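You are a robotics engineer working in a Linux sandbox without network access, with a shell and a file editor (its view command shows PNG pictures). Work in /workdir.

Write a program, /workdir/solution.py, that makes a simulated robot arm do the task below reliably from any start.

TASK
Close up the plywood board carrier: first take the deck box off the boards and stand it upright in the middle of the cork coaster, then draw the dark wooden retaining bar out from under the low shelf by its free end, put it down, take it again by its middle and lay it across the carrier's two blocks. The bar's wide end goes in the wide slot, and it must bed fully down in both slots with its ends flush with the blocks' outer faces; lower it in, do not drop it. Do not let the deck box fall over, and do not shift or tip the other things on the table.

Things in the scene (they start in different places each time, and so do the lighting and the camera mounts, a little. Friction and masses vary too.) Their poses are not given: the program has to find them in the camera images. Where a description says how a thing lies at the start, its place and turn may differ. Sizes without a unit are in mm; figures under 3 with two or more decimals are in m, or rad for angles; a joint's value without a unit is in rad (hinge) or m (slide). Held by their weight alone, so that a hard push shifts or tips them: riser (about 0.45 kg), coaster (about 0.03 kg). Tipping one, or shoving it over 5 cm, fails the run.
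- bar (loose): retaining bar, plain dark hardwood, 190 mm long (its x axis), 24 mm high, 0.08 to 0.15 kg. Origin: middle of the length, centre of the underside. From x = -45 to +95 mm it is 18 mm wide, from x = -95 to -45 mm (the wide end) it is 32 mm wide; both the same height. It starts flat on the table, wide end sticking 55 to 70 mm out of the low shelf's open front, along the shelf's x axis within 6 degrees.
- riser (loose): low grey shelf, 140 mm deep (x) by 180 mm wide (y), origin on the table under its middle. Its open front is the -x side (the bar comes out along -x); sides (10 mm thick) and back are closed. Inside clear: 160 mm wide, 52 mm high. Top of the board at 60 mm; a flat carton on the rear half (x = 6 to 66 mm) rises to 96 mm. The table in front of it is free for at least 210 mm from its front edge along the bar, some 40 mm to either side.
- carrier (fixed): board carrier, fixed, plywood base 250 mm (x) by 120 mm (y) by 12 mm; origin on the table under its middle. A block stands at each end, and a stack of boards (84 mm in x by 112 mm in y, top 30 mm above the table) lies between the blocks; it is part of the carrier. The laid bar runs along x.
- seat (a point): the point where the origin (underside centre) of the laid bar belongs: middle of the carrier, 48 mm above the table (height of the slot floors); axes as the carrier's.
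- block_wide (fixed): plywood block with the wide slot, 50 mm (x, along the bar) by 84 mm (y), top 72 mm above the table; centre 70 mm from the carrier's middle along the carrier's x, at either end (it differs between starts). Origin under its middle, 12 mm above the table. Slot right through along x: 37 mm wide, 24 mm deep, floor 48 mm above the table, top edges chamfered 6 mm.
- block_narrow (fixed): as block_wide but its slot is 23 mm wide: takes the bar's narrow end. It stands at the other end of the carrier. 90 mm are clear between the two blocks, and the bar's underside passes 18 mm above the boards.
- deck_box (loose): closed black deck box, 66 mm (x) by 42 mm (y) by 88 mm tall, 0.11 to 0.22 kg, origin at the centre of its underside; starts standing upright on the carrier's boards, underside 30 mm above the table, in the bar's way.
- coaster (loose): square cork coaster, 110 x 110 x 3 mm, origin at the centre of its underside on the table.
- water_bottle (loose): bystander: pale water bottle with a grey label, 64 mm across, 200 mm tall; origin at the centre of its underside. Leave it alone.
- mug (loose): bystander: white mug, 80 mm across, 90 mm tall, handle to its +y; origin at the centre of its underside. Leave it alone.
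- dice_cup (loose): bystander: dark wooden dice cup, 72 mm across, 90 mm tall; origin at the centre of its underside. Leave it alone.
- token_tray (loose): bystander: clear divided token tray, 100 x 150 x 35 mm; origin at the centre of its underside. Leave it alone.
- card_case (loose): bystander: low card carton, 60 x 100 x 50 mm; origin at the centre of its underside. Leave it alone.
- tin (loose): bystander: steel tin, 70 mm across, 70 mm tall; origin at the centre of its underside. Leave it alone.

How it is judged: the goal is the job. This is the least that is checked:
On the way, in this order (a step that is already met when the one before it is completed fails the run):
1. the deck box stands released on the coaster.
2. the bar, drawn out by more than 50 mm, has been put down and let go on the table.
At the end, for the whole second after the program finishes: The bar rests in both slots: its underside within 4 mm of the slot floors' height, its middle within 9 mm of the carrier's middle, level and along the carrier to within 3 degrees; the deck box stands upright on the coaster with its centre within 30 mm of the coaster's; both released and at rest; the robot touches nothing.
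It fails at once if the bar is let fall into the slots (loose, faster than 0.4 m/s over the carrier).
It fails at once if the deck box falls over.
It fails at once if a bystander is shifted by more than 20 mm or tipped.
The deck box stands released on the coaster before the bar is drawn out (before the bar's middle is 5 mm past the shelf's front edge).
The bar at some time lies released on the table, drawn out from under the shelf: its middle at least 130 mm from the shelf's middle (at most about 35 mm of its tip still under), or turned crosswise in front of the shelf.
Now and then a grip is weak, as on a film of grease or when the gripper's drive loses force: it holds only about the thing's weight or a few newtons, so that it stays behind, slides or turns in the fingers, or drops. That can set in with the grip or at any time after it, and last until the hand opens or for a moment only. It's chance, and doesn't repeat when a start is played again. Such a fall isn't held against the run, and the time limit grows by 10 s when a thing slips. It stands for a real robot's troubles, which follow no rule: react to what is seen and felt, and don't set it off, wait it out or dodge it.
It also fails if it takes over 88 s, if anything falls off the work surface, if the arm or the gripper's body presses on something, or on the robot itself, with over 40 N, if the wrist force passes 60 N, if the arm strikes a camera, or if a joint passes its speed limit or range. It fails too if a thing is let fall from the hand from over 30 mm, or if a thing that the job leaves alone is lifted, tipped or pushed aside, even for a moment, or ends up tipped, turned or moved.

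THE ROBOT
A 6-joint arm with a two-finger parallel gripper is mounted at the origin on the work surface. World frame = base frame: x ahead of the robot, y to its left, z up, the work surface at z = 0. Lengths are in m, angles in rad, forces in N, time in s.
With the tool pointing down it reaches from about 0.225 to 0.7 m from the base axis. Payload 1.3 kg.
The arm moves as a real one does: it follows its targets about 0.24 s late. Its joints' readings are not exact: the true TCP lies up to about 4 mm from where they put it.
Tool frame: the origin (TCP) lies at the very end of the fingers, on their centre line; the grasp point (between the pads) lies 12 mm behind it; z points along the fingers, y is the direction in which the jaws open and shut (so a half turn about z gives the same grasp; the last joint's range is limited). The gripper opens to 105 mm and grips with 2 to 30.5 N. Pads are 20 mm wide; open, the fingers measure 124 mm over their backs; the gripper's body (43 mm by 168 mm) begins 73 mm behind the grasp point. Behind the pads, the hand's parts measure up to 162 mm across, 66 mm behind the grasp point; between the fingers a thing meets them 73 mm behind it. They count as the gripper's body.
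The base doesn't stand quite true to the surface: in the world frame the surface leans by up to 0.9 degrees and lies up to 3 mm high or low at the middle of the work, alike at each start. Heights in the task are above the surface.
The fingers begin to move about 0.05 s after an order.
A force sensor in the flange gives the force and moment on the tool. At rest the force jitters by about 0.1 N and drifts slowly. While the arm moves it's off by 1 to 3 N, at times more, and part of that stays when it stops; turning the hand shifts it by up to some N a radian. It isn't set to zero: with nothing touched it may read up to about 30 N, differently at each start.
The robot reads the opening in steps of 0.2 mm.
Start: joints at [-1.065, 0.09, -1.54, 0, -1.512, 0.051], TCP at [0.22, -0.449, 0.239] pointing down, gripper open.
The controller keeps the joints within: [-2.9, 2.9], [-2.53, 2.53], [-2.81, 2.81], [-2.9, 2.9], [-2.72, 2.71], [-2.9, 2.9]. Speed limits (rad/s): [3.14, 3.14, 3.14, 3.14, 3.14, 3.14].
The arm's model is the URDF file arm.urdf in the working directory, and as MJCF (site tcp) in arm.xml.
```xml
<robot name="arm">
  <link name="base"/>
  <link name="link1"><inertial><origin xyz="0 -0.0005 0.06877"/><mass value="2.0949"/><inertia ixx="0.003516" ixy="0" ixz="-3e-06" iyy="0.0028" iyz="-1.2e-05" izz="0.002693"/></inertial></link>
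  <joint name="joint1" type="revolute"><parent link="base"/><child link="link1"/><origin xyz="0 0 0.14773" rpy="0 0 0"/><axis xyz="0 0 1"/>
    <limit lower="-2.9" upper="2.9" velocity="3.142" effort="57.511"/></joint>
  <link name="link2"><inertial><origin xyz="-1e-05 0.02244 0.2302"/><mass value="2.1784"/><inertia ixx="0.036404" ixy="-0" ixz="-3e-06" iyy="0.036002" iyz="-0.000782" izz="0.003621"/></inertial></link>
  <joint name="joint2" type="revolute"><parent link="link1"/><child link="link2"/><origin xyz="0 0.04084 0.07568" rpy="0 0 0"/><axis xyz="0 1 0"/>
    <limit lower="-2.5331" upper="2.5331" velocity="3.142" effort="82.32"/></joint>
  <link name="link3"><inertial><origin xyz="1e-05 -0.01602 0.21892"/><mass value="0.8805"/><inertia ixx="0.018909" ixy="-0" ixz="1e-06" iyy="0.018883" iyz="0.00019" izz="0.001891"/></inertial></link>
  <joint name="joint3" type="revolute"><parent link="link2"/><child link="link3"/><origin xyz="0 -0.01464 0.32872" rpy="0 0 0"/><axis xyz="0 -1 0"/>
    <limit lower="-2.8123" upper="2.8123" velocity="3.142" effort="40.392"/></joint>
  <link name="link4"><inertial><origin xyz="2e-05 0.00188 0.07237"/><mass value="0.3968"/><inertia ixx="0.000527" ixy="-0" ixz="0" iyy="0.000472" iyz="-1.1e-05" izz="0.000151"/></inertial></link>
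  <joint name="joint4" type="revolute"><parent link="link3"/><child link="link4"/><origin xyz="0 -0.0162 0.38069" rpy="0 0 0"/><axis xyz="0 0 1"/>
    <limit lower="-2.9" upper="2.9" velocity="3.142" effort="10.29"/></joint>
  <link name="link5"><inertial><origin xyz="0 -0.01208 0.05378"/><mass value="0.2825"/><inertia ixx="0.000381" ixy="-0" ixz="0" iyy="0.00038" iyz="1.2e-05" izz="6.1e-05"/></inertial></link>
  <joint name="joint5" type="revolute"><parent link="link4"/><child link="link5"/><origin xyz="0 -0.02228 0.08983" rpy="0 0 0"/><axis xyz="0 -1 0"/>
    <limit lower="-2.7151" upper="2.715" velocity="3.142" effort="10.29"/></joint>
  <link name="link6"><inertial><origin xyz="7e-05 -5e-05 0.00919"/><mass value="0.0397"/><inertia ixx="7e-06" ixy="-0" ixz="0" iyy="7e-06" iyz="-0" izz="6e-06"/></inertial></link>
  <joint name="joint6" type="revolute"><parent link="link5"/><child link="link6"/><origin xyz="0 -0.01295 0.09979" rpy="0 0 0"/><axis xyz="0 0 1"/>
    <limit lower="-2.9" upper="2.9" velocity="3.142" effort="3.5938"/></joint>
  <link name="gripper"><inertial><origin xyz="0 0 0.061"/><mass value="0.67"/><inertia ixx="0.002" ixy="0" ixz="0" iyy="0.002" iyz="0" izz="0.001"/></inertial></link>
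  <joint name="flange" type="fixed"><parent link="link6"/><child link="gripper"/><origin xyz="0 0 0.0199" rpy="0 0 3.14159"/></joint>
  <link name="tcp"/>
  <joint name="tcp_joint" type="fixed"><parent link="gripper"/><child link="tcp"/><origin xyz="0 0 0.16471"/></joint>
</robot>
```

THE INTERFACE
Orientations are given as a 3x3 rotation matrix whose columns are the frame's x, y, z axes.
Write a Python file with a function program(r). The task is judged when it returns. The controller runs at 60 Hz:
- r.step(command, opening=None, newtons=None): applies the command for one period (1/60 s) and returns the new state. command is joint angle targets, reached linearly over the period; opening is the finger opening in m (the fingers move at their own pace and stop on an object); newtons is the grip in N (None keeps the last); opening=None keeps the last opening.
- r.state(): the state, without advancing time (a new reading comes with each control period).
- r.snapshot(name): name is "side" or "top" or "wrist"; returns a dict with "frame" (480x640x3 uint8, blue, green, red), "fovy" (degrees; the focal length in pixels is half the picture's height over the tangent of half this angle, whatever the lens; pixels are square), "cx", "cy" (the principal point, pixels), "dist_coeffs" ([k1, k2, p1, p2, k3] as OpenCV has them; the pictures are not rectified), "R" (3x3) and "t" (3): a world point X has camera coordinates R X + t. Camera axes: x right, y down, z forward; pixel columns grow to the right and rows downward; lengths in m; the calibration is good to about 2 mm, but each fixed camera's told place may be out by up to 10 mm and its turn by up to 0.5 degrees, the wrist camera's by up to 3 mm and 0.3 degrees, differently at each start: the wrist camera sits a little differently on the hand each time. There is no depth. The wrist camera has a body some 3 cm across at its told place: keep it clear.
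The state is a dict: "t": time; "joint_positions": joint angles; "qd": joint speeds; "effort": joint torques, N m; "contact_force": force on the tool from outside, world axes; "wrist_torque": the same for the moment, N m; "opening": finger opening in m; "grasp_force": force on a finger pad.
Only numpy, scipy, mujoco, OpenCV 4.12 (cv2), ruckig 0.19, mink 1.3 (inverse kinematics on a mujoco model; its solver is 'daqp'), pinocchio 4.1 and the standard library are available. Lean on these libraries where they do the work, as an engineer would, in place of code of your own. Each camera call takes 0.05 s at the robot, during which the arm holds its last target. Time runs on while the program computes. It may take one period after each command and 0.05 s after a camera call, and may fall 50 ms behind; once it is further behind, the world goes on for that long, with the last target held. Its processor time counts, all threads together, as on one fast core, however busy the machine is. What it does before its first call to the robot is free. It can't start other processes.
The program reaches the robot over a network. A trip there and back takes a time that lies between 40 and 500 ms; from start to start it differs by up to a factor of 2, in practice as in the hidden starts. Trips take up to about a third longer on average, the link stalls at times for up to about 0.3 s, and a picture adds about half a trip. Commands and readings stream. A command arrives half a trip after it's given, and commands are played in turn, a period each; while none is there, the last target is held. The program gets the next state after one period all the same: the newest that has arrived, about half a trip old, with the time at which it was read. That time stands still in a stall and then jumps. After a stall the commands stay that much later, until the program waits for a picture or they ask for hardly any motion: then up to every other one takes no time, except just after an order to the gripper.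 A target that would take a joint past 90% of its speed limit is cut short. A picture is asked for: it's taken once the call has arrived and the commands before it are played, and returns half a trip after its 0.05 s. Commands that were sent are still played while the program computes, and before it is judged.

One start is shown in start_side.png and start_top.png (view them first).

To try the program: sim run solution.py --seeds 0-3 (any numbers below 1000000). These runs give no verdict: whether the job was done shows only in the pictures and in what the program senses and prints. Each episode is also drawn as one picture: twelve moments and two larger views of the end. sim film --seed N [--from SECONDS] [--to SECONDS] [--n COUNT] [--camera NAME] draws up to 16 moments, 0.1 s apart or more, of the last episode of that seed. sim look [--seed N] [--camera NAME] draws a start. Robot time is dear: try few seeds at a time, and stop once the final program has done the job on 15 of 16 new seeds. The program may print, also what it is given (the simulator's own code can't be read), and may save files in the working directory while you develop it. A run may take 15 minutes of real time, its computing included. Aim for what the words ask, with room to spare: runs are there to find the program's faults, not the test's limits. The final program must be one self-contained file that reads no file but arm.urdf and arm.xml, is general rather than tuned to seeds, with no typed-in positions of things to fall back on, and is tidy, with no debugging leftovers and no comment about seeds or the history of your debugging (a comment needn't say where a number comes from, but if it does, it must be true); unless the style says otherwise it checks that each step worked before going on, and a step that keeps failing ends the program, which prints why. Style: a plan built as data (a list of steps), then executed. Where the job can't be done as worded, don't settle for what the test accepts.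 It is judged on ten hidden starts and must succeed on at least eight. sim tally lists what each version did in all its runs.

```bash
cd /workdir; ls -la; cat arm.xml; sim --help; nproc; python -V
```

View /workdir/start_side.png

View /workdir/start_top.png

```text
total 812
drwxr-xr-x  3 agent agent   4096 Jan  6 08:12 .
drwxr-xr-x 23 root  root    4096 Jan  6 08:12 ..
-rw-r--r--  1 agent agent   3019 Jan  1  1970 arm.urdf
-rw-r--r--  1 agent agent   2062 Jan  1  1970 arm.xml
drwxr-xr-x  2 agent agent   4096 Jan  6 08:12 pics
-rw-r--r--  1 agent agent 405938 Jan  1  1970 start_side.png
-rw-r--r--  1 agent agent 398304 Jan  1  1970 start_top.png
<mujoco model="arm">
  <compiler angle="radian" eulerseq="XYZ"/>
  <worldbody>
    <body name="link1" pos="0 0 0.14773" euler="0 0 0">
      <joint name="joint1" axis="0 0 1" range="-2.9 2.9" armature="0.947"/>
      <inertial pos="0 -0.0005 0.06877" mass="2.0949" fullinertia="0.003516 0.0028 0.002693 0 -3e-06 -1.2e-05"/>
      <body name="link2" pos="0 0.04084 0.07568" euler="0 0 0">
        <joint name="joint2" axis="0 1 0" range="-2.5331 2.5331" armature="1.65"/>
        <inertial pos="-1e-05 0.02244 0.2302" mass="2.1784" fullinertia="0.036404 0.036002 0.003621 -0 -3e-06 -0.000782"/>
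        <body name="link3" pos="0 -0.01464 0.32872" euler="0 0 0">
          <joint name="joint3" axis="0 -1 0" range="-2.8123 2.8123" armature="0.633"/>
          <inertial pos="1e-05 -0.01602 0.21892" mass="0.8805" fullinertia="0.018909 0.018883 0.001891 -0 1e-06 0.00019"/>
          <body name="link4" pos="0 -0.0162 0.38069" euler="0 0 0">
            <joint name="joint4" axis="0 0 1" range="-2.9 2.9" armature="0.0417"/>
            <inertial pos="2e-05 0.00188 0.07237" mass="0.3968" fullinertia="0.000527 0.000472 0.000151 -0 0 -1.1e-05"/>
            <body name="link5" pos="0 -0.02228 0.08983" euler="0 0 0">
              <joint name="joint5" axis="0 -1 0" range="-2.7151 2.715" armature="0.0394"/>
              <inertial pos="0 -0.01208 0.05378" mass="0.2825" fullinertia="0.000381 0.00038 6.1e-05 -0 0 1.2e-05"/>
              <body name="link6" pos="0 -0.01295 0.09979" euler="0 0 0">
                <joint name="joint6" axis="0 0 1" range="-2.9 2.9" armature="0.00648"/>
                <inertial pos="7e-05 -5e-05 0.00919" mass="0.0397" fullinertia="7e-06 7e-06 6e-06 -0 0 -0"/>
                <body name="gripper" pos="0 0 0.0199" euler="0 0 3.14159">
                  <inertial pos="0 0 0.061" mass="0.67" diaginertia="0.002 0.002 0.001"/>
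                  <site name="tcp" pos="0 0 0.16471"/>
                </body>
              </body>
            </body>
          </body>
        </body>
      </body>
    </body>
  </worldbody>
</mujoco>usage: sim [-h] {run,look,film,tally} ...

positional arguments:
  {run,look,film,tally}

options:
  -h, --help            show this help message and exit
4
Python 3.13.15
```

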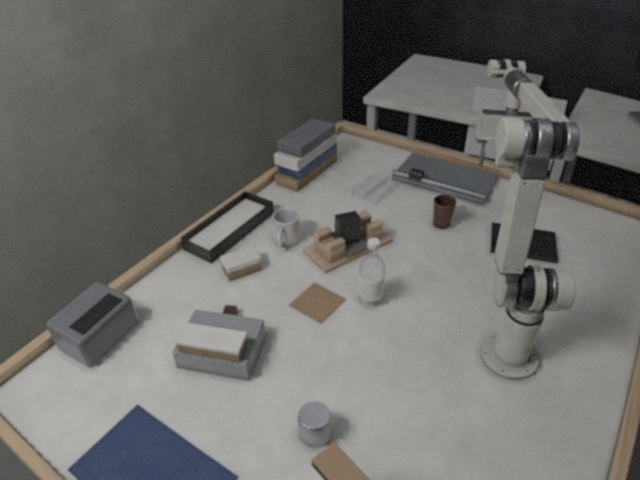

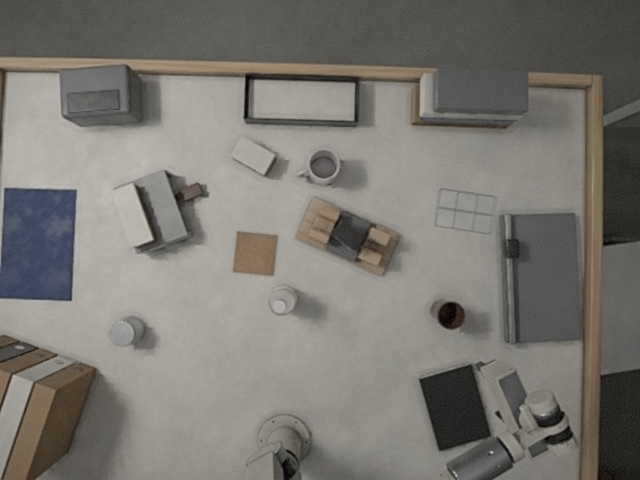

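```bash
cd /workdir; sim run --help; sim look --help; sim film --help; sim tally; for s in 1 2 3 4 5 6; do sim look --seed $s --camera top; done; ls pics
```

```text
usage: sim run [-h] [--seeds SEEDS] [--film] program

positional arguments:
  program

options:
  -h, --help     show this help message and exit
  --seeds SEEDS
  --film
usage: sim look [-h] [--seed SEED] [--camera CAMERA]

options:
  -h, --help       show this help message and exit
  --seed SEED
  --camera CAMERA
usage: sim film [-h] [--seed SEED] [--from START] [--to STOP] [--n N]
                [--camera CAMERA]

options:
  -h, --help       show this help message and exit
  --seed SEED
  --from START
  --to STOP
  --n N
  --camera CAMERA
no runs yet
picture: /workdir/pics/look_1.png
picture: /workdir/pics/look_2.png
picture: /workdir/pics/look_3.png
picture: /workdir/pics/look_4.png
picture: /workdir/pics/look_5.png
picture: /workdir/pics/look_6.png
look_1.png
look_2.png
look_3.png
look_4.png
look_5.png
look_6.png
```

```bash
cd /workdir; for s in 7 8 9 10 11 12; do sim look --seed $s --camera top; done; python -c "
import cv2,numpy as np
for k in range(2):
  ims=[cv2.imread(f'pics/look_{i+6*k}.png') for i in range(1,7)]
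  print(ims[0].shape)
  cv2.imwrite(f'm{k}.png',np.vstack([np.hstack(ims[:3]),np.hstack(ims[3:])]))
"; sim look --seed 0 --camera wrist
```

View /workdir/m0.png

View /workdir/m1.png

View /workdir/pics/look_0.png

```text
picture: /workdir/pics/look_7.png
picture: /workdir/pics/look_8.png
picture: /workdir/pics/look_9.png
picture: /workdir/pics/look_10.png
picture: /workdir/pics/look_11.png
picture: /workdir/pics/look_12.png
(480, 640, 3)
(480, 640, 3)
picture: /workdir/pics/look_13.png
```

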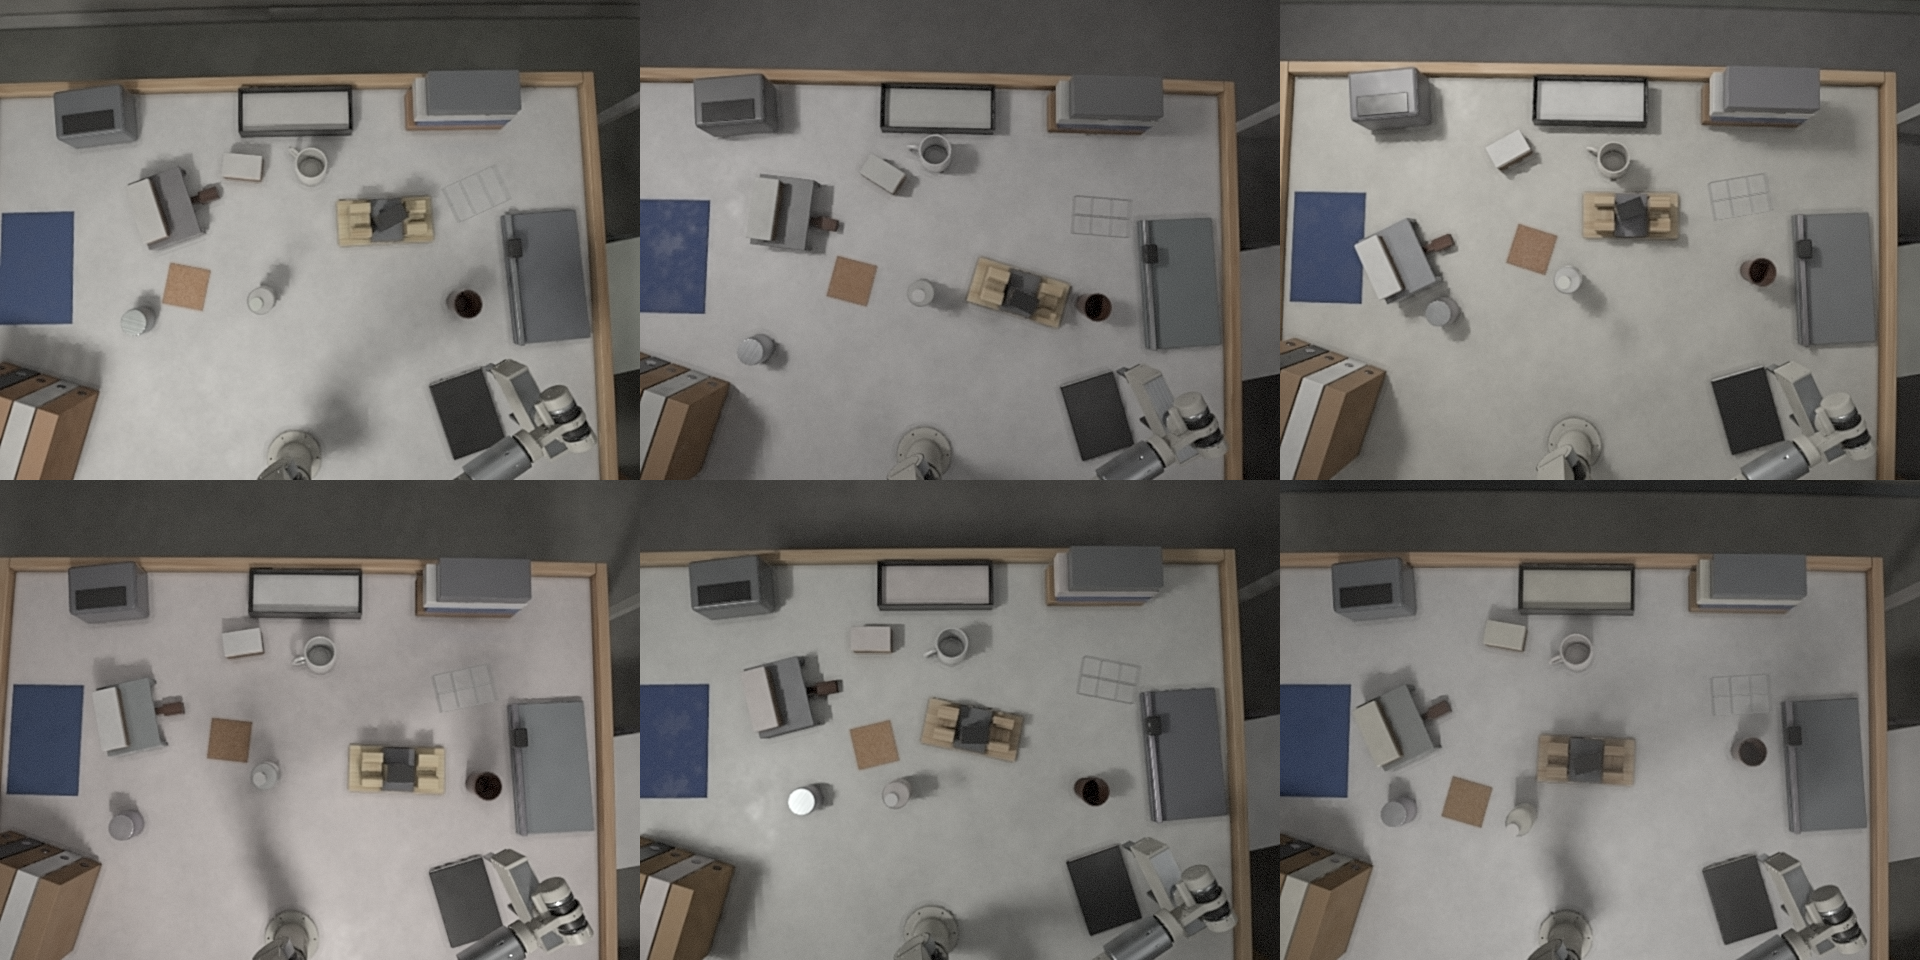

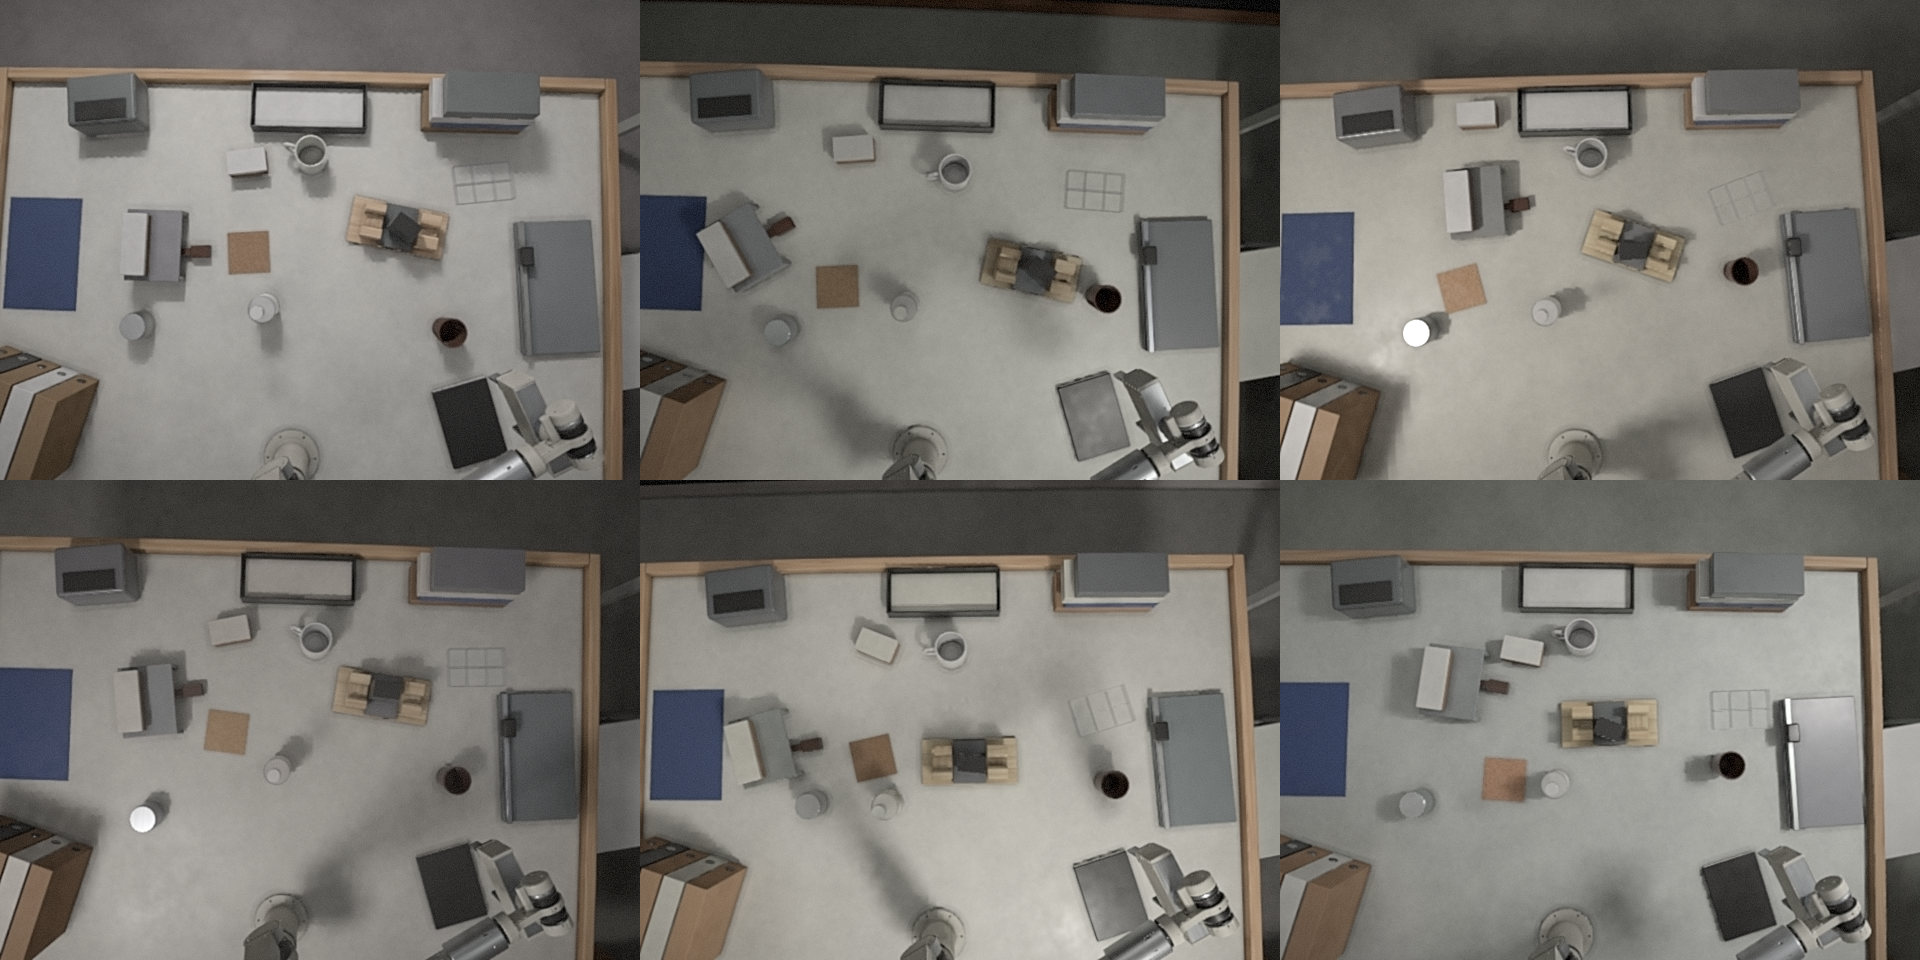

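```text
The path /workdir/pics/look_0.png does not exist. Please provide a valid path.
```

View /workdir/pics/look_13.png

```bash
cd /workdir; mkdir -p dev data; cat > dev/p0.py <<'E'
import numpy as np, pickle, time
def program(r):
    d={n:r.snapshot(n) for n in ('top','side','wrist')}
    d['state']=r.state()
    np.set_printoptions(precision=4,suppress=True)
    print(d['state'])
    for n in ('top','side','wrist'):
        s=d[n]; print(n,{k:v for k,v in s.items() if k!='frame'}, -np.array(s['R']).T@np.array(s['t']))
    pickle.dump(d,open('data/p0.pkl','wb'))
E
sim run dev/p0.py --seeds 7; ls data
```

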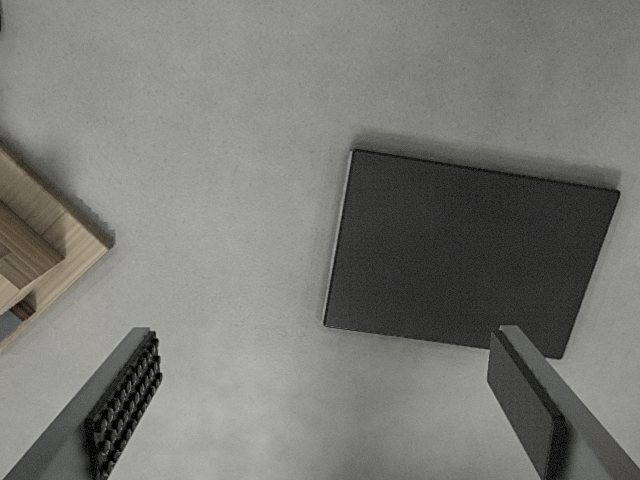

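```text
seed 7: ran (1.81 s)
  peaks (forces smoothed over 0.04 s; joint_speed as a share of its limit): {'wrist_N': 0.02, 'joint_speed': 0.0}
  printed:
    {'t': 0.475, 'joint_positions': array([-1.0645,  0.0909, -1.5419,  0.0001, -1.5115,  0.0505]), 'qd': array([ 0.0024,  0.0026, -0.0014, -0.001 , -0.0003,  0.0015]), 'effort': array([  0.1006, -13.1512,   8.2177,  -0.3283,  -0.0279,   0.0003]), 'contact_force': array([  4.4107, -14.1819,   1.5637]), 'wrist_torque': array([-0.3379, -0.1189, -0.1462]), 'grasp_force': 0.0, 'opening': 0.10515200000000001}
    top {'fovy': 54.99153469983175, 'cx': 315.08114356611156, 'cy': 233.3669914775454, 'dist_coeffs': array([-0.0333,  0.    ,  0.    ,  0.    ,  0.    ]), 'R': array([[ 0.0317, -0.9995,  0.0006],
           [-0.9968, -0.0317, -0.0736],
           [ 0.0736,  0.0017, -0.9973]]), 't': array([-0.0658,  0.5668,  1.1611])} [ 0.4815 -0.0498  1.1998]
    side {'fovy': 50.428665809695765, 'cx': 318.8444285600618, 'cy': 238.20214438150117, 'dist_coeffs': array([-0.1329,  0.    ,  0.    ,  0.    ,  0.    ]), 'R': array([[-0.8316, -0.5552, -0.0118],
           [-0.3417,  0.5283, -0.7773],
           [ 0.4378, -0.6424, -0.6291]]), 't': array([0.4381, 0.2514, 1.2189])} [-0.0834  0.8934  0.9673]
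    wrist {'fovy': 51.116906681529535, 'cx': 327.1730642972298, 'cy': 245.4771041975441, 'dist_coeffs': array([0.0144, 0.    , 0.    , 0.    , 0.    ]), 'R': array([[-0.8974, -0.4411, -0.0004],
           [-0.42  ,  0.8541,  0.3069],
           [-0.1351,  0.2756, -0.9517]]), 't': array([-0.002 ,  0.4354,  0.5419])} [ 0.2543 -0.5221  0.3821]
1 run
p0.pkl
```

```bash
cd /workdir; cat > dev/kin.py <<'E'
import numpy as np, mujoco
m=mujoco.MjModel.from_xml_path('arm.xml'); d=mujoco.MjData(m)
def fk(q):
    d.qpos[:]=q; mujoco.mj_kinematics(m,d)
    return d.site_xpos[0].copy(), d.site_xmat[0].reshape(3,3).copy()
def down(y):
    c,s=np.cos(y),np.sin(y); return np.array([[c,s,0],[s,-c,0],[0,0,-1.]])
def ik(p,R,q):
    from scipy.spatial.transform import Rotation as Ro
    q=np.array(q,float); J=np.zeros((6,6))
    for i in range(100):
        a,B=fk(q); e=np.r_[p-a,Ro.from_matrix(R@B.T).as_rotvec()]
        if np.linalg.norm(e)<1e-6: break
        mujoco.mj_comPos(m,d); mujoco.mj_jacSite(m,d,J[:3],J[3:],0)
        dq=np.linalg.solve(J.T@J+1e-5*np.eye(6),J.T@e); q+=dq*min(1,.3/abs(dq).max())
    return q,np.linalg.norm(e)
E
python -c "
import sys;sys.path.insert(0,'dev')
from kin import *
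import pickle
np.set_printoptions(precision=4,suppress=True)
D=pickle.load(open('data/p0.pkl','rb'));q=D['state']['joint_positions'];p,R=fk(q);print(p,R)
w=D['wrist'];c=-w['R'].T@w['t'];print(R.T@(c-p),R.T@w['R'].T)
y0=np.arctan2(R[1,0],R[0,0]);print(y0)
for r in (.25,.35,.5,.6,.7):
  for z in (0.005,.15,.25,.35):
    print(r,z,*ik(np.array([r,0,z]),down(y0+1.065),[0,.09,-1.54,0,-1.5,0]))
"

```

```text
[ 0.2198 -0.4484  0.2372] [[ 0.4402 -0.8979 -0.0012]
 [-0.8979 -0.4402  0.0024]
 [-0.0027  0.     -1.    ]]
[ 0.081   0.0015 -0.1451] [[ 0.0011 -0.9526 -0.3043]
 [ 1.      0.0012 -0.0001]
 [ 0.0004 -0.3043  0.9526]]
-1.1150173254052596
0.25 0.005 [ 0.1011 -0.5416 -2.5886  0.     -1.0946  0.1511] 2.6596771741695777e-09
0.25 0.15 [ 0.1011 -0.7359 -2.3762  0.     -1.5013  0.1511] 2.5143978649758786e-07
0.25 0.25 [ 0.1011 -0.7225 -2.156   0.     -1.7081  0.1511] 1.361059814095331e-08
0.25 0.35 [ 0.1011 -0.6456 -1.8954 -0.     -1.8917  0.1511] 1.1243220585567365e-08
0.35 0.005 [ 0.0721 -0.1316 -2.2876 -0.     -0.9856  0.1222] 8.771340070893123e-09
0.35 0.15 [ 0.0721 -0.3445 -2.126  -0.     -1.3601  0.1222] 2.287414957847455e-08
0.35 0.25 [ 0.0721 -0.3783 -1.9374 -0.     -1.5825  0.1222] 5.061792030767007e-09
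0.35 0.35 [ 0.0721 -0.3425 -1.6961 -0.     -1.7879  0.1222] 6.971219014964935e-09
0.5 0.005 [ 0.0505  0.3064 -1.8181 -0.     -1.0171  0.1005] 1.2779735940822666e-08
0.5 0.15 [ 0.0505  0.1315 -1.686  -0.     -1.3241  0.1005] 2.2815442799775846e-08
0.5 0.25 [ 0.0505  0.0887 -1.517  -0.     -1.5359  0.1005] 9.472972861755738e-07
0.5 0.35 [ 0.0505  0.1111 -1.2795 -0.     -1.7509  0.1005] 1.6211691064969718e-07
0.6 0.005 [ 0.0421  0.5738 -1.4598 -0.     -1.108   0.0921] 4.8545517013609435e-08
0.6 0.15 [ 0.0421  0.4306 -1.3278 -0.     -1.3832  0.0921] 2.901725789354015e-07
0.6 0.25 [ 0.0421  0.4034 -1.149  -0.     -1.5892  0.0921] 9.160736388813016e-07
0.6 0.35 [ 0.0421  0.4509 -0.8727 -0.     -1.818   0.0921] 6.59654090379257e-07
0.7 0.005 [ 0.0361  0.8734 -1.011  -0.     -1.2572  0.0861] 2.5516585735059678e-08
0.7 0.15 [ 0.0361  0.7735 -0.8488 -0.     -1.5193  0.0861] 9.67882230836043e-09
0.7 0.25 [ 0.0361  0.8022 -0.5924 -0.     -1.747   0.0861] 1.4303070791456004e-09
0.7 0.35 [ 0.0361  1.1924  0.26   -0.     -2.209   0.0861] 0.012247013286634583
```

```bash
cd /workdir; cat dev/kin.py > dev/p1.py; cat >> dev/p1.py <<'E'
import pickle,os,glob
def program(r):
    log=[];shots=[]
    def snap(n):
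        t0=r.state()['t']; s=r.snapshot(n); s['name']=n; s['state']=r.state(); s['t0']=t0; shots.append(s)
    snap('top');snap('side')
    q=np.array(r.state()['joint_positions'])
    def go(p,y,T):
        nonlocal q
        g,_=ik(np.array(p),down(y),q);n=int(T*60)
        for i in range(n+40):
            u=min(1,(i+1)/n);u=u**3*(10-15*u+6*u*u);c=q+(g-q)*u
            log.append((c,r.step(c)))
        q=g; snap('wrist'); shots[-1]['cmd']=g
    go((.48,-.17,.245),0,1.8)
    go((.48,-.17,.245),-1.57,1.5)
    go((.50,.10,.245),0,1.5)
    go((.53,.28,.245),1.57,1.5)
    k=len(glob.glob('data/s_*.pkl'))
    pickle.dump((shots,log),open(f'data/s_{os.getpid()}_{int(shots[0]["fovy"]*1e4)}.pkl','wb'))
    print(int(shots[0]["fovy"]*1e4),[(round(s['t0'],2),round(s['state']['t'],2)) for s in shots])
E
sim run dev/p1.py --seeds 2-7; ls data
```

```text
seed 2: ran (11.15 s, 0.07 s of it while the program computed)
  peaks (forces smoothed over 0.04 s; joint_speed as a share of its limit): {'wrist_N': 0.45, 'joint_speed': 0.58}
  printed:
    549915 [(0.0, 0.18), (0.18, 0.32), (2.78, 2.92), (5.09, 5.22), (7.39, 7.53), (9.69, 9.82)]
seed 3: ran (11.34 s, 0.09 s of it while the program computed)
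  peaks (forces smoothed over 0.04 s; joint_speed as a share of its limit): {'wrist_N': 0.45, 'joint_speed': 0.58}
  printed:
    549915 [(0.0, 0.22), (0.22, 0.38), (2.84, 3.01), (5.17, 5.33), (7.5, 7.67), (9.84, 10.01)]
seed 4: ran (11.01 s, 0.05 s of it while the program computed)
  peaks (forces smoothed over 0.04 s; joint_speed as a share of its limit): {'wrist_N': 0.45, 'joint_speed': 0.58}
  printed:
    549915 [(0.0, 0.14), (0.14, 0.26), (2.73, 2.84), (5.01, 5.13), (7.3, 7.41), (9.57, 9.69)]
seed 5: ran (11.22 s, 0.07 s of it while the program computed)
  peaks (forces smoothed over 0.04 s; joint_speed as a share of its limit): {'wrist_N': 0.45, 'joint_speed': 0.52}
  printed:
    549915 [(0.0, 0.18), (0.18, 0.33), (2.78, 2.94), (5.11, 5.25), (7.42, 7.58), (9.75, 9.89)]
seed 6: ran (10.97 s)
  peaks (forces smoothed over 0.04 s; joint_speed as a share of its limit): {'wrist_N': 0.81, 'joint_speed': 0.58}
  printed:
    549915 [(0.0, 0.09), (0.09, 0.21), (2.67, 2.8), (4.97, 5.08), (7.26, 7.38), (9.54, 9.66)]
seed 7: ran (11.33 s)
  peaks (forces smoothed over 0.04 s; joint_speed as a share of its limit): {'wrist_N': 0.45, 'joint_speed': 0.58}
  printed:
    549915 [(0.0, 0.13), (0.13, 0.3), (2.77, 2.95), (5.12, 5.31), (7.47, 7.65), (9.82, 9.99)]
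seed 2 drawn, picture: /workdir/pics/film_7_2.png
seed 3 drawn, picture: /workdir/pics/film_7_3.png
seed 4 drawn, picture: /workdir/pics/film_7_4.png
seed 5 drawn, picture: /workdir/pics/film_7_5.png
seed 6 drawn, picture: /workdir/pics/film_7_6.png
seed 7 drawn, picture: /workdir/pics/film_7_7.png
6 run
p0.pkl
s_1900_549915.pkl
s_1902_549915.pkl
s_1903_549915.pkl
s_1904_549915.pkl
s_3019_549915.pkl
s_3071_549915.pkl
```

```bash
cd /workdir; cat > dev/a1.py <<'E'
import sys;sys.path.insert(0,'dev')
from kin import *
import pickle,glob,cv2
np.set_printoptions(precision=4,suppress=True,linewidth=160)
from scipy.spatial.transform import Rotation as Ro
for k,f in enumerate(sorted(glob.glob('data/s_*.pkl'))):
    sh,log=pickle.load(open(f,'rb'));print(f)
    for w in sh[2:]:
        q=w['state']['joint_positions'];p,R=fk(q);c=-w['R'].T@w['t']
        print(R.T@(c-p)*1e3,Ro.from_matrix(R.T@w['R'].T).as_euler('ZYX',degrees=True),(q-w['cmd'])*1e3,(p-fk(w['cmd'])[0])*1e3,w['state']['contact_force'])
    print(-sh[0]['R'].T@sh[0]['t'],-sh[1]['R'].T@sh[1]['t'])
    ims=[s['frame'] for s in sh]
    cv2.imwrite(f'm{k}.png',np.vstack([np.hstack(ims[:3]),np.hstack(ims[3:])]))
for c,s in log[0:150:5]: print(round(s['t'],3),c[0].round(4),s['joint_positions'][0].round(4),(fk(s['joint_positions'])[0]-fk(c)[0])*1e3,s['contact_force'])
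E
python dev/a1.py
```

View /workdir/m0.png

View /workdir/m5.png

View /workdir/pics/film_7_7.png

```text
data/s_1900_549915.pkl
[  80.9778    1.6403 -145.0757] [ 89.9503  -0.0242 -17.7181] [-0.2493 -0.0127 -0.0264  0.1115  0.0177  0.025 ] [-0.0366 -0.0883 -0.0099] [ 4.9568 -0.5281  0.0762]
[  81.0178    1.5177 -145.0765] [ 89.9236  -0.0248 -17.7186] [ 0.0052  0.0014 -0.005   0.1101  0.0088 -0.2684] [ 0.0107  0.0322 -0.007 ] [ 7.7907 -1.1007  0.2102]
[  81.0338    1.6491 -145.0754] [ 89.9569  -0.0246 -17.7185] [-0.2475  0.0068 -0.004  -0.0972 -0.028   0.1459] [ 0.0229 -0.1527 -0.0019] [ 5.2537 -0.2163  0.2258]
[  80.9572    1.5707 -145.0841] [ 89.9544  -0.0239 -17.7183] [-0.1487 -0.098  -0.0891 -0.0953  0.0004  0.1475] [ 0.0319 -0.1159  0.0201] [ 4.0203 -3.0498  0.3707]
[ 0.5133 -0.0394  1.2243] [-0.0845  0.9228  0.9466]
data/s_1902_549915.pkl
[  80.9828    1.6348 -145.0757] [ 89.9497  -0.0243 -17.718 ] [-0.2617 -0.0195 -0.0334  0.1107  0.0141  0.0237] [-0.042  -0.0935 -0.0097] [  0.6359 -21.9041  -3.6402]
[  81.0196    1.5069 -145.0742] [ 89.9154  -0.0244 -17.7186] [ 0.0067 -0.0022 -0.0036  0.1133  0.0103 -0.4831] [ 0.0119  0.0336 -0.0046] [  5.352  -18.2825  -3.5264]
[  81.0329    1.6531 -145.0755] [ 89.9578  -0.0245 -17.7185] [-0.2631  0.0112  0.0006 -0.058  -0.0318  0.1501] [ 0.022  -0.1496 -0.0034] [  1.0102 -22.2293  -3.5794]
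[  80.9644    1.5677 -145.0852] [ 89.9522  -0.0235 -17.7185] [-0.1606 -0.1064 -0.1    -0.0529  0.002   0.1733] [ 0.0267 -0.1132  0.0185] [  4.449  -26.4561  -3.2421]
[ 0.4978 -0.0277  1.2048] [-0.0834  0.9057  0.9668]
data/s_1903_549915.pkl
[  80.9812    1.6345 -145.075 ] [ 89.9493  -0.0244 -17.7183] [-0.2614 -0.017  -0.0299  0.1108  0.0197  0.0315] [-0.0393 -0.0941 -0.0093] [ -1.1082  -3.4027 -22.3185]
[  81.0199    1.5219 -145.0736] [ 89.9249  -0.0244 -17.7184] [ 0.0072 -0.0001  0.0014  0.1153  0.0068 -0.2879] [ 0.0127  0.0342 -0.0033] [ -1.5396  -6.9604 -22.3724]
[  81.0312    1.6407 -145.0743] [ 89.9556  -0.0242 -17.7187] [-0.2845  0.0079  0.0003 -0.0854 -0.0309  0.1723] [ 0.0262 -0.1678 -0.0009] [ -0.6733  -3.4454 -21.9422]
[  80.9676    1.5661 -145.0851] [ 89.952   -0.0238 -17.718 ] [-0.1647 -0.105  -0.0985 -0.0926  0.0008  0.1727] [ 0.0337 -0.125   0.0198] [ -4.2459  -3.1891 -22.0329]
[ 0.5008 -0.0229  1.224 ] [-0.0668  0.916   0.9814]
data/s_1904_549915.pkl
[  80.9856    1.6244 -145.0716] [ 89.9484  -0.0244 -17.7186] [-0.28   -0.0221 -0.0312  0.1111  0.0199  0.0286] [-0.0429 -0.1029 -0.0073] [-13.2289  -3.495   -5.4837]
[  81.019     1.4683 -145.0741] [ 89.8874  -0.0243 -17.7184] [ 0.0018  0.001   0.0004  0.1163  0.0102 -1.0777] [ 0.0125  0.0317 -0.0044] [-18.7676   0.4099  -5.226 ]
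[  81.0305    1.6281 -145.0747] [ 89.9536  -0.0244 -17.7184] [-0.3025  0.0076 -0.0006 -0.0915 -0.0218  0.1901] [ 0.0307 -0.1779 -0.0009] [-12.76    -3.8736  -5.56  ]
[  80.9658    1.566  -145.0846] [ 89.9522  -0.0239 -17.7184] [-0.163  -0.1035 -0.097  -0.0926  0.0024  0.171 ] [ 0.034  -0.1237  0.0196] [-8.5271  1.47   -5.2482]
[ 0.4877 -0.0517  1.2164] [-0.0488  0.8809  0.9741]
data/s_3019_549915.pkl
[  80.92      1.8025 -145.0773] [ 89.9738  -0.0243 -17.7176] [-0.9349 -0.0773 -0.0957  0.1084  0.0292  0.1842] [-0.172  -0.4126 -0.0095] [-14.5967  19.2201   2.2223]
[  81.0196    1.5203 -145.0719] [ 89.9245  -0.0243 -17.7185] [-0.0213 -0.0018 -0.0009  0.1144  0.0047 -0.3464] [ 0.0065  0.0207 -0.0035] [-6.664  18.3845  2.035 ]
[  81.0308    1.6365 -145.073 ] [ 89.9551  -0.0244 -17.7189] [-0.2883  0.0066 -0.0051 -0.0893 -0.0143  0.1765] [ 0.0298 -0.17   -0.0026] [-14.659   19.0758   2.4706]
[  80.9661    1.5678 -145.0804] [ 89.9522  -0.024  -17.7185] [-0.1619 -0.1131 -0.0985 -0.0874 -0.0002  0.1725] [ 0.0318 -0.1225  0.0245] [-14.8243  10.4016   2.1804]
[ 0.5232 -0.0526  1.2104] [-0.0654  0.8997  0.9607]
data/s_3071_549915.pkl
[  80.9798    1.6431 -145.0738] [ 89.9505  -0.0242 -17.7184] [-0.2496 -0.0208 -0.0303  0.1136  0.0165  0.0214] [-0.0381 -0.0874 -0.0077] [  0.8405 -12.5802   2.0387]
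[  81.017     1.5156 -145.0731] [ 89.9213  -0.0245 -17.7188] [ 0.0037 -0.0026 -0.0008  0.1093  0.0084 -0.229 ] [ 0.0114  0.031  -0.0029] [  4.4817 -16.3884   1.7751]
[  81.0335    1.6552 -145.0734] [ 89.9579  -0.0245 -17.719 ] [-0.2611  0.0049 -0.0014 -0.0996 -0.0321  0.1549] [ 0.024  -0.1602  0.0003] [  1.2417 -12.8702   1.5097]
[  80.9606    1.571  -145.0835] [ 89.9534  -0.024  -17.7184] [-0.1538 -0.1051 -0.0955 -0.0972  0.0047  0.1597] [ 0.033  -0.1194  0.0214] [ -2.4399 -16.7025   1.7635]
[ 0.4815 -0.0498  1.1998] [-0.0834  0.8934  0.9673]
0.325 -1.0645 -1.0645 [-0.0059 -0.0001 -0.006 ] [  4.4627 -14.5256   1.4939]
0.4 -1.0633 -1.0645 [-0.5548 -0.2542 -0.0166] [  4.4753 -14.5135   1.4156]
0.483 -1.0575 -1.0645 [-3.1681 -1.467  -0.0731] [  4.2745 -14.5283   1.7754]
0.567 -1.0446 -1.0645 [-9.0068 -4.2395 -0.2079] [  4.0673 -14.3679   1.9948]
0.658 -1.0229 -1.0638 [-18.4067  -8.9095  -0.4288] [  3.9883 -14.6483   1.7068]
0.733 -0.9918 -1.0596 [-30.3292 -15.2945  -0.7493] [  3.4073 -14.3303   1.7085]
0.817 -0.9513 -1.0495 [-43.3965 -23.1677  -1.1582] [  3.7692 -14.7362   1.6761]
0.9 -0.9021 -1.0322 [-56.5238 -32.4564  -1.6569] [  3.2712 -14.6427   1.4381]
0.983 -0.8456 -1.0069 [-68.4975 -42.8978  -2.0251] [  3.4731 -14.8295   1.4634]
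1.067 -0.7836 -0.9734 [-78.1342 -54.4348  -1.7739] [  2.9425 -15.365    1.6732]
1.15 -0.7179 -0.9317 [-84.629  -66.1116  -1.2874] [  4.1568 -13.7066   0.6836]
1.233 -0.6508 -0.8825 [-87.4052 -76.9935  -0.7495] [  3.5182 -13.2992   1.1428]
1.325 -0.5847 -0.8211 [-84.0703 -84.23    -0.6145] [  2.3593 -14.0853   2.4313]
1.408 -0.5217 -0.7603 [-79.5397 -90.2411  -0.6389] [  3.1819 -14.1082   0.3101]
1.492 -0.464 -0.6968 [-72.2664 -92.7661  -0.5768] [  3.5243 -13.4667   2.2093]
1.575 -0.4132 -0.6327 [-63.1141 -91.3421  -0.429 ] [  2.6164 -15.1696   1.5708]
1.65 -0.3709 -0.5763 [-54.8729 -88.3809  -0.2797] [  0.4801 -12.6655   1.8529]
1.742 -0.3379 -0.5111 [-42.7535 -76.82     0.053 ] [  2.0123 -13.612    3.3584]
1.817 -0.3143 -0.4626 [-34.3352 -67.0422   0.3086] [  1.8978 -13.9117   2.839 ]
1.908 -0.2997 -0.4108 [-24.2616 -51.0402   0.6874] [  2.6091 -12.5967   0.559 ]
1.983 -0.2927 -0.3757 [-17.5191 -38.4419   0.9685] [  2.7213 -12.7636   0.9972]
2.067 -0.2909 -0.3448 [-11.2567 -25.0923   1.2592] [  1.7267 -12.6898   1.3542]
2.158 -0.2908 -0.3208 [ -6.386  -13.9363   1.4114] [  1.6604 -12.7657   0.7917]
2.233 -0.2908 -0.3085 [-3.8165 -8.1679  1.1696] [  0.4879 -12.6647   1.5216]
2.325 -0.2908 -0.2999 [-2.0098 -4.1811  0.7002] [  0.9686 -12.6604   1.5825]
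2.408 -0.2908 -0.296 [-1.1496 -2.3461  0.3692] [  1.0507 -12.4985   1.4955]
2.492 -0.2908 -0.2939 [-0.6784 -1.389   0.1686] [  1.6241 -12.7968   1.5535]
2.567 -0.2908 -0.2928 [-0.4327 -0.9103  0.0722] [  0.6501 -13.0762   1.8327]
2.658 -0.2908 -0.2921 [-0.2544 -0.5535  0.018 ] [  0.7748 -12.7243   1.9913]
2.733 -0.2908 -0.2917 [-0.1613 -0.3674  0.0002] [  1.2343 -12.7989   1.5702]
```

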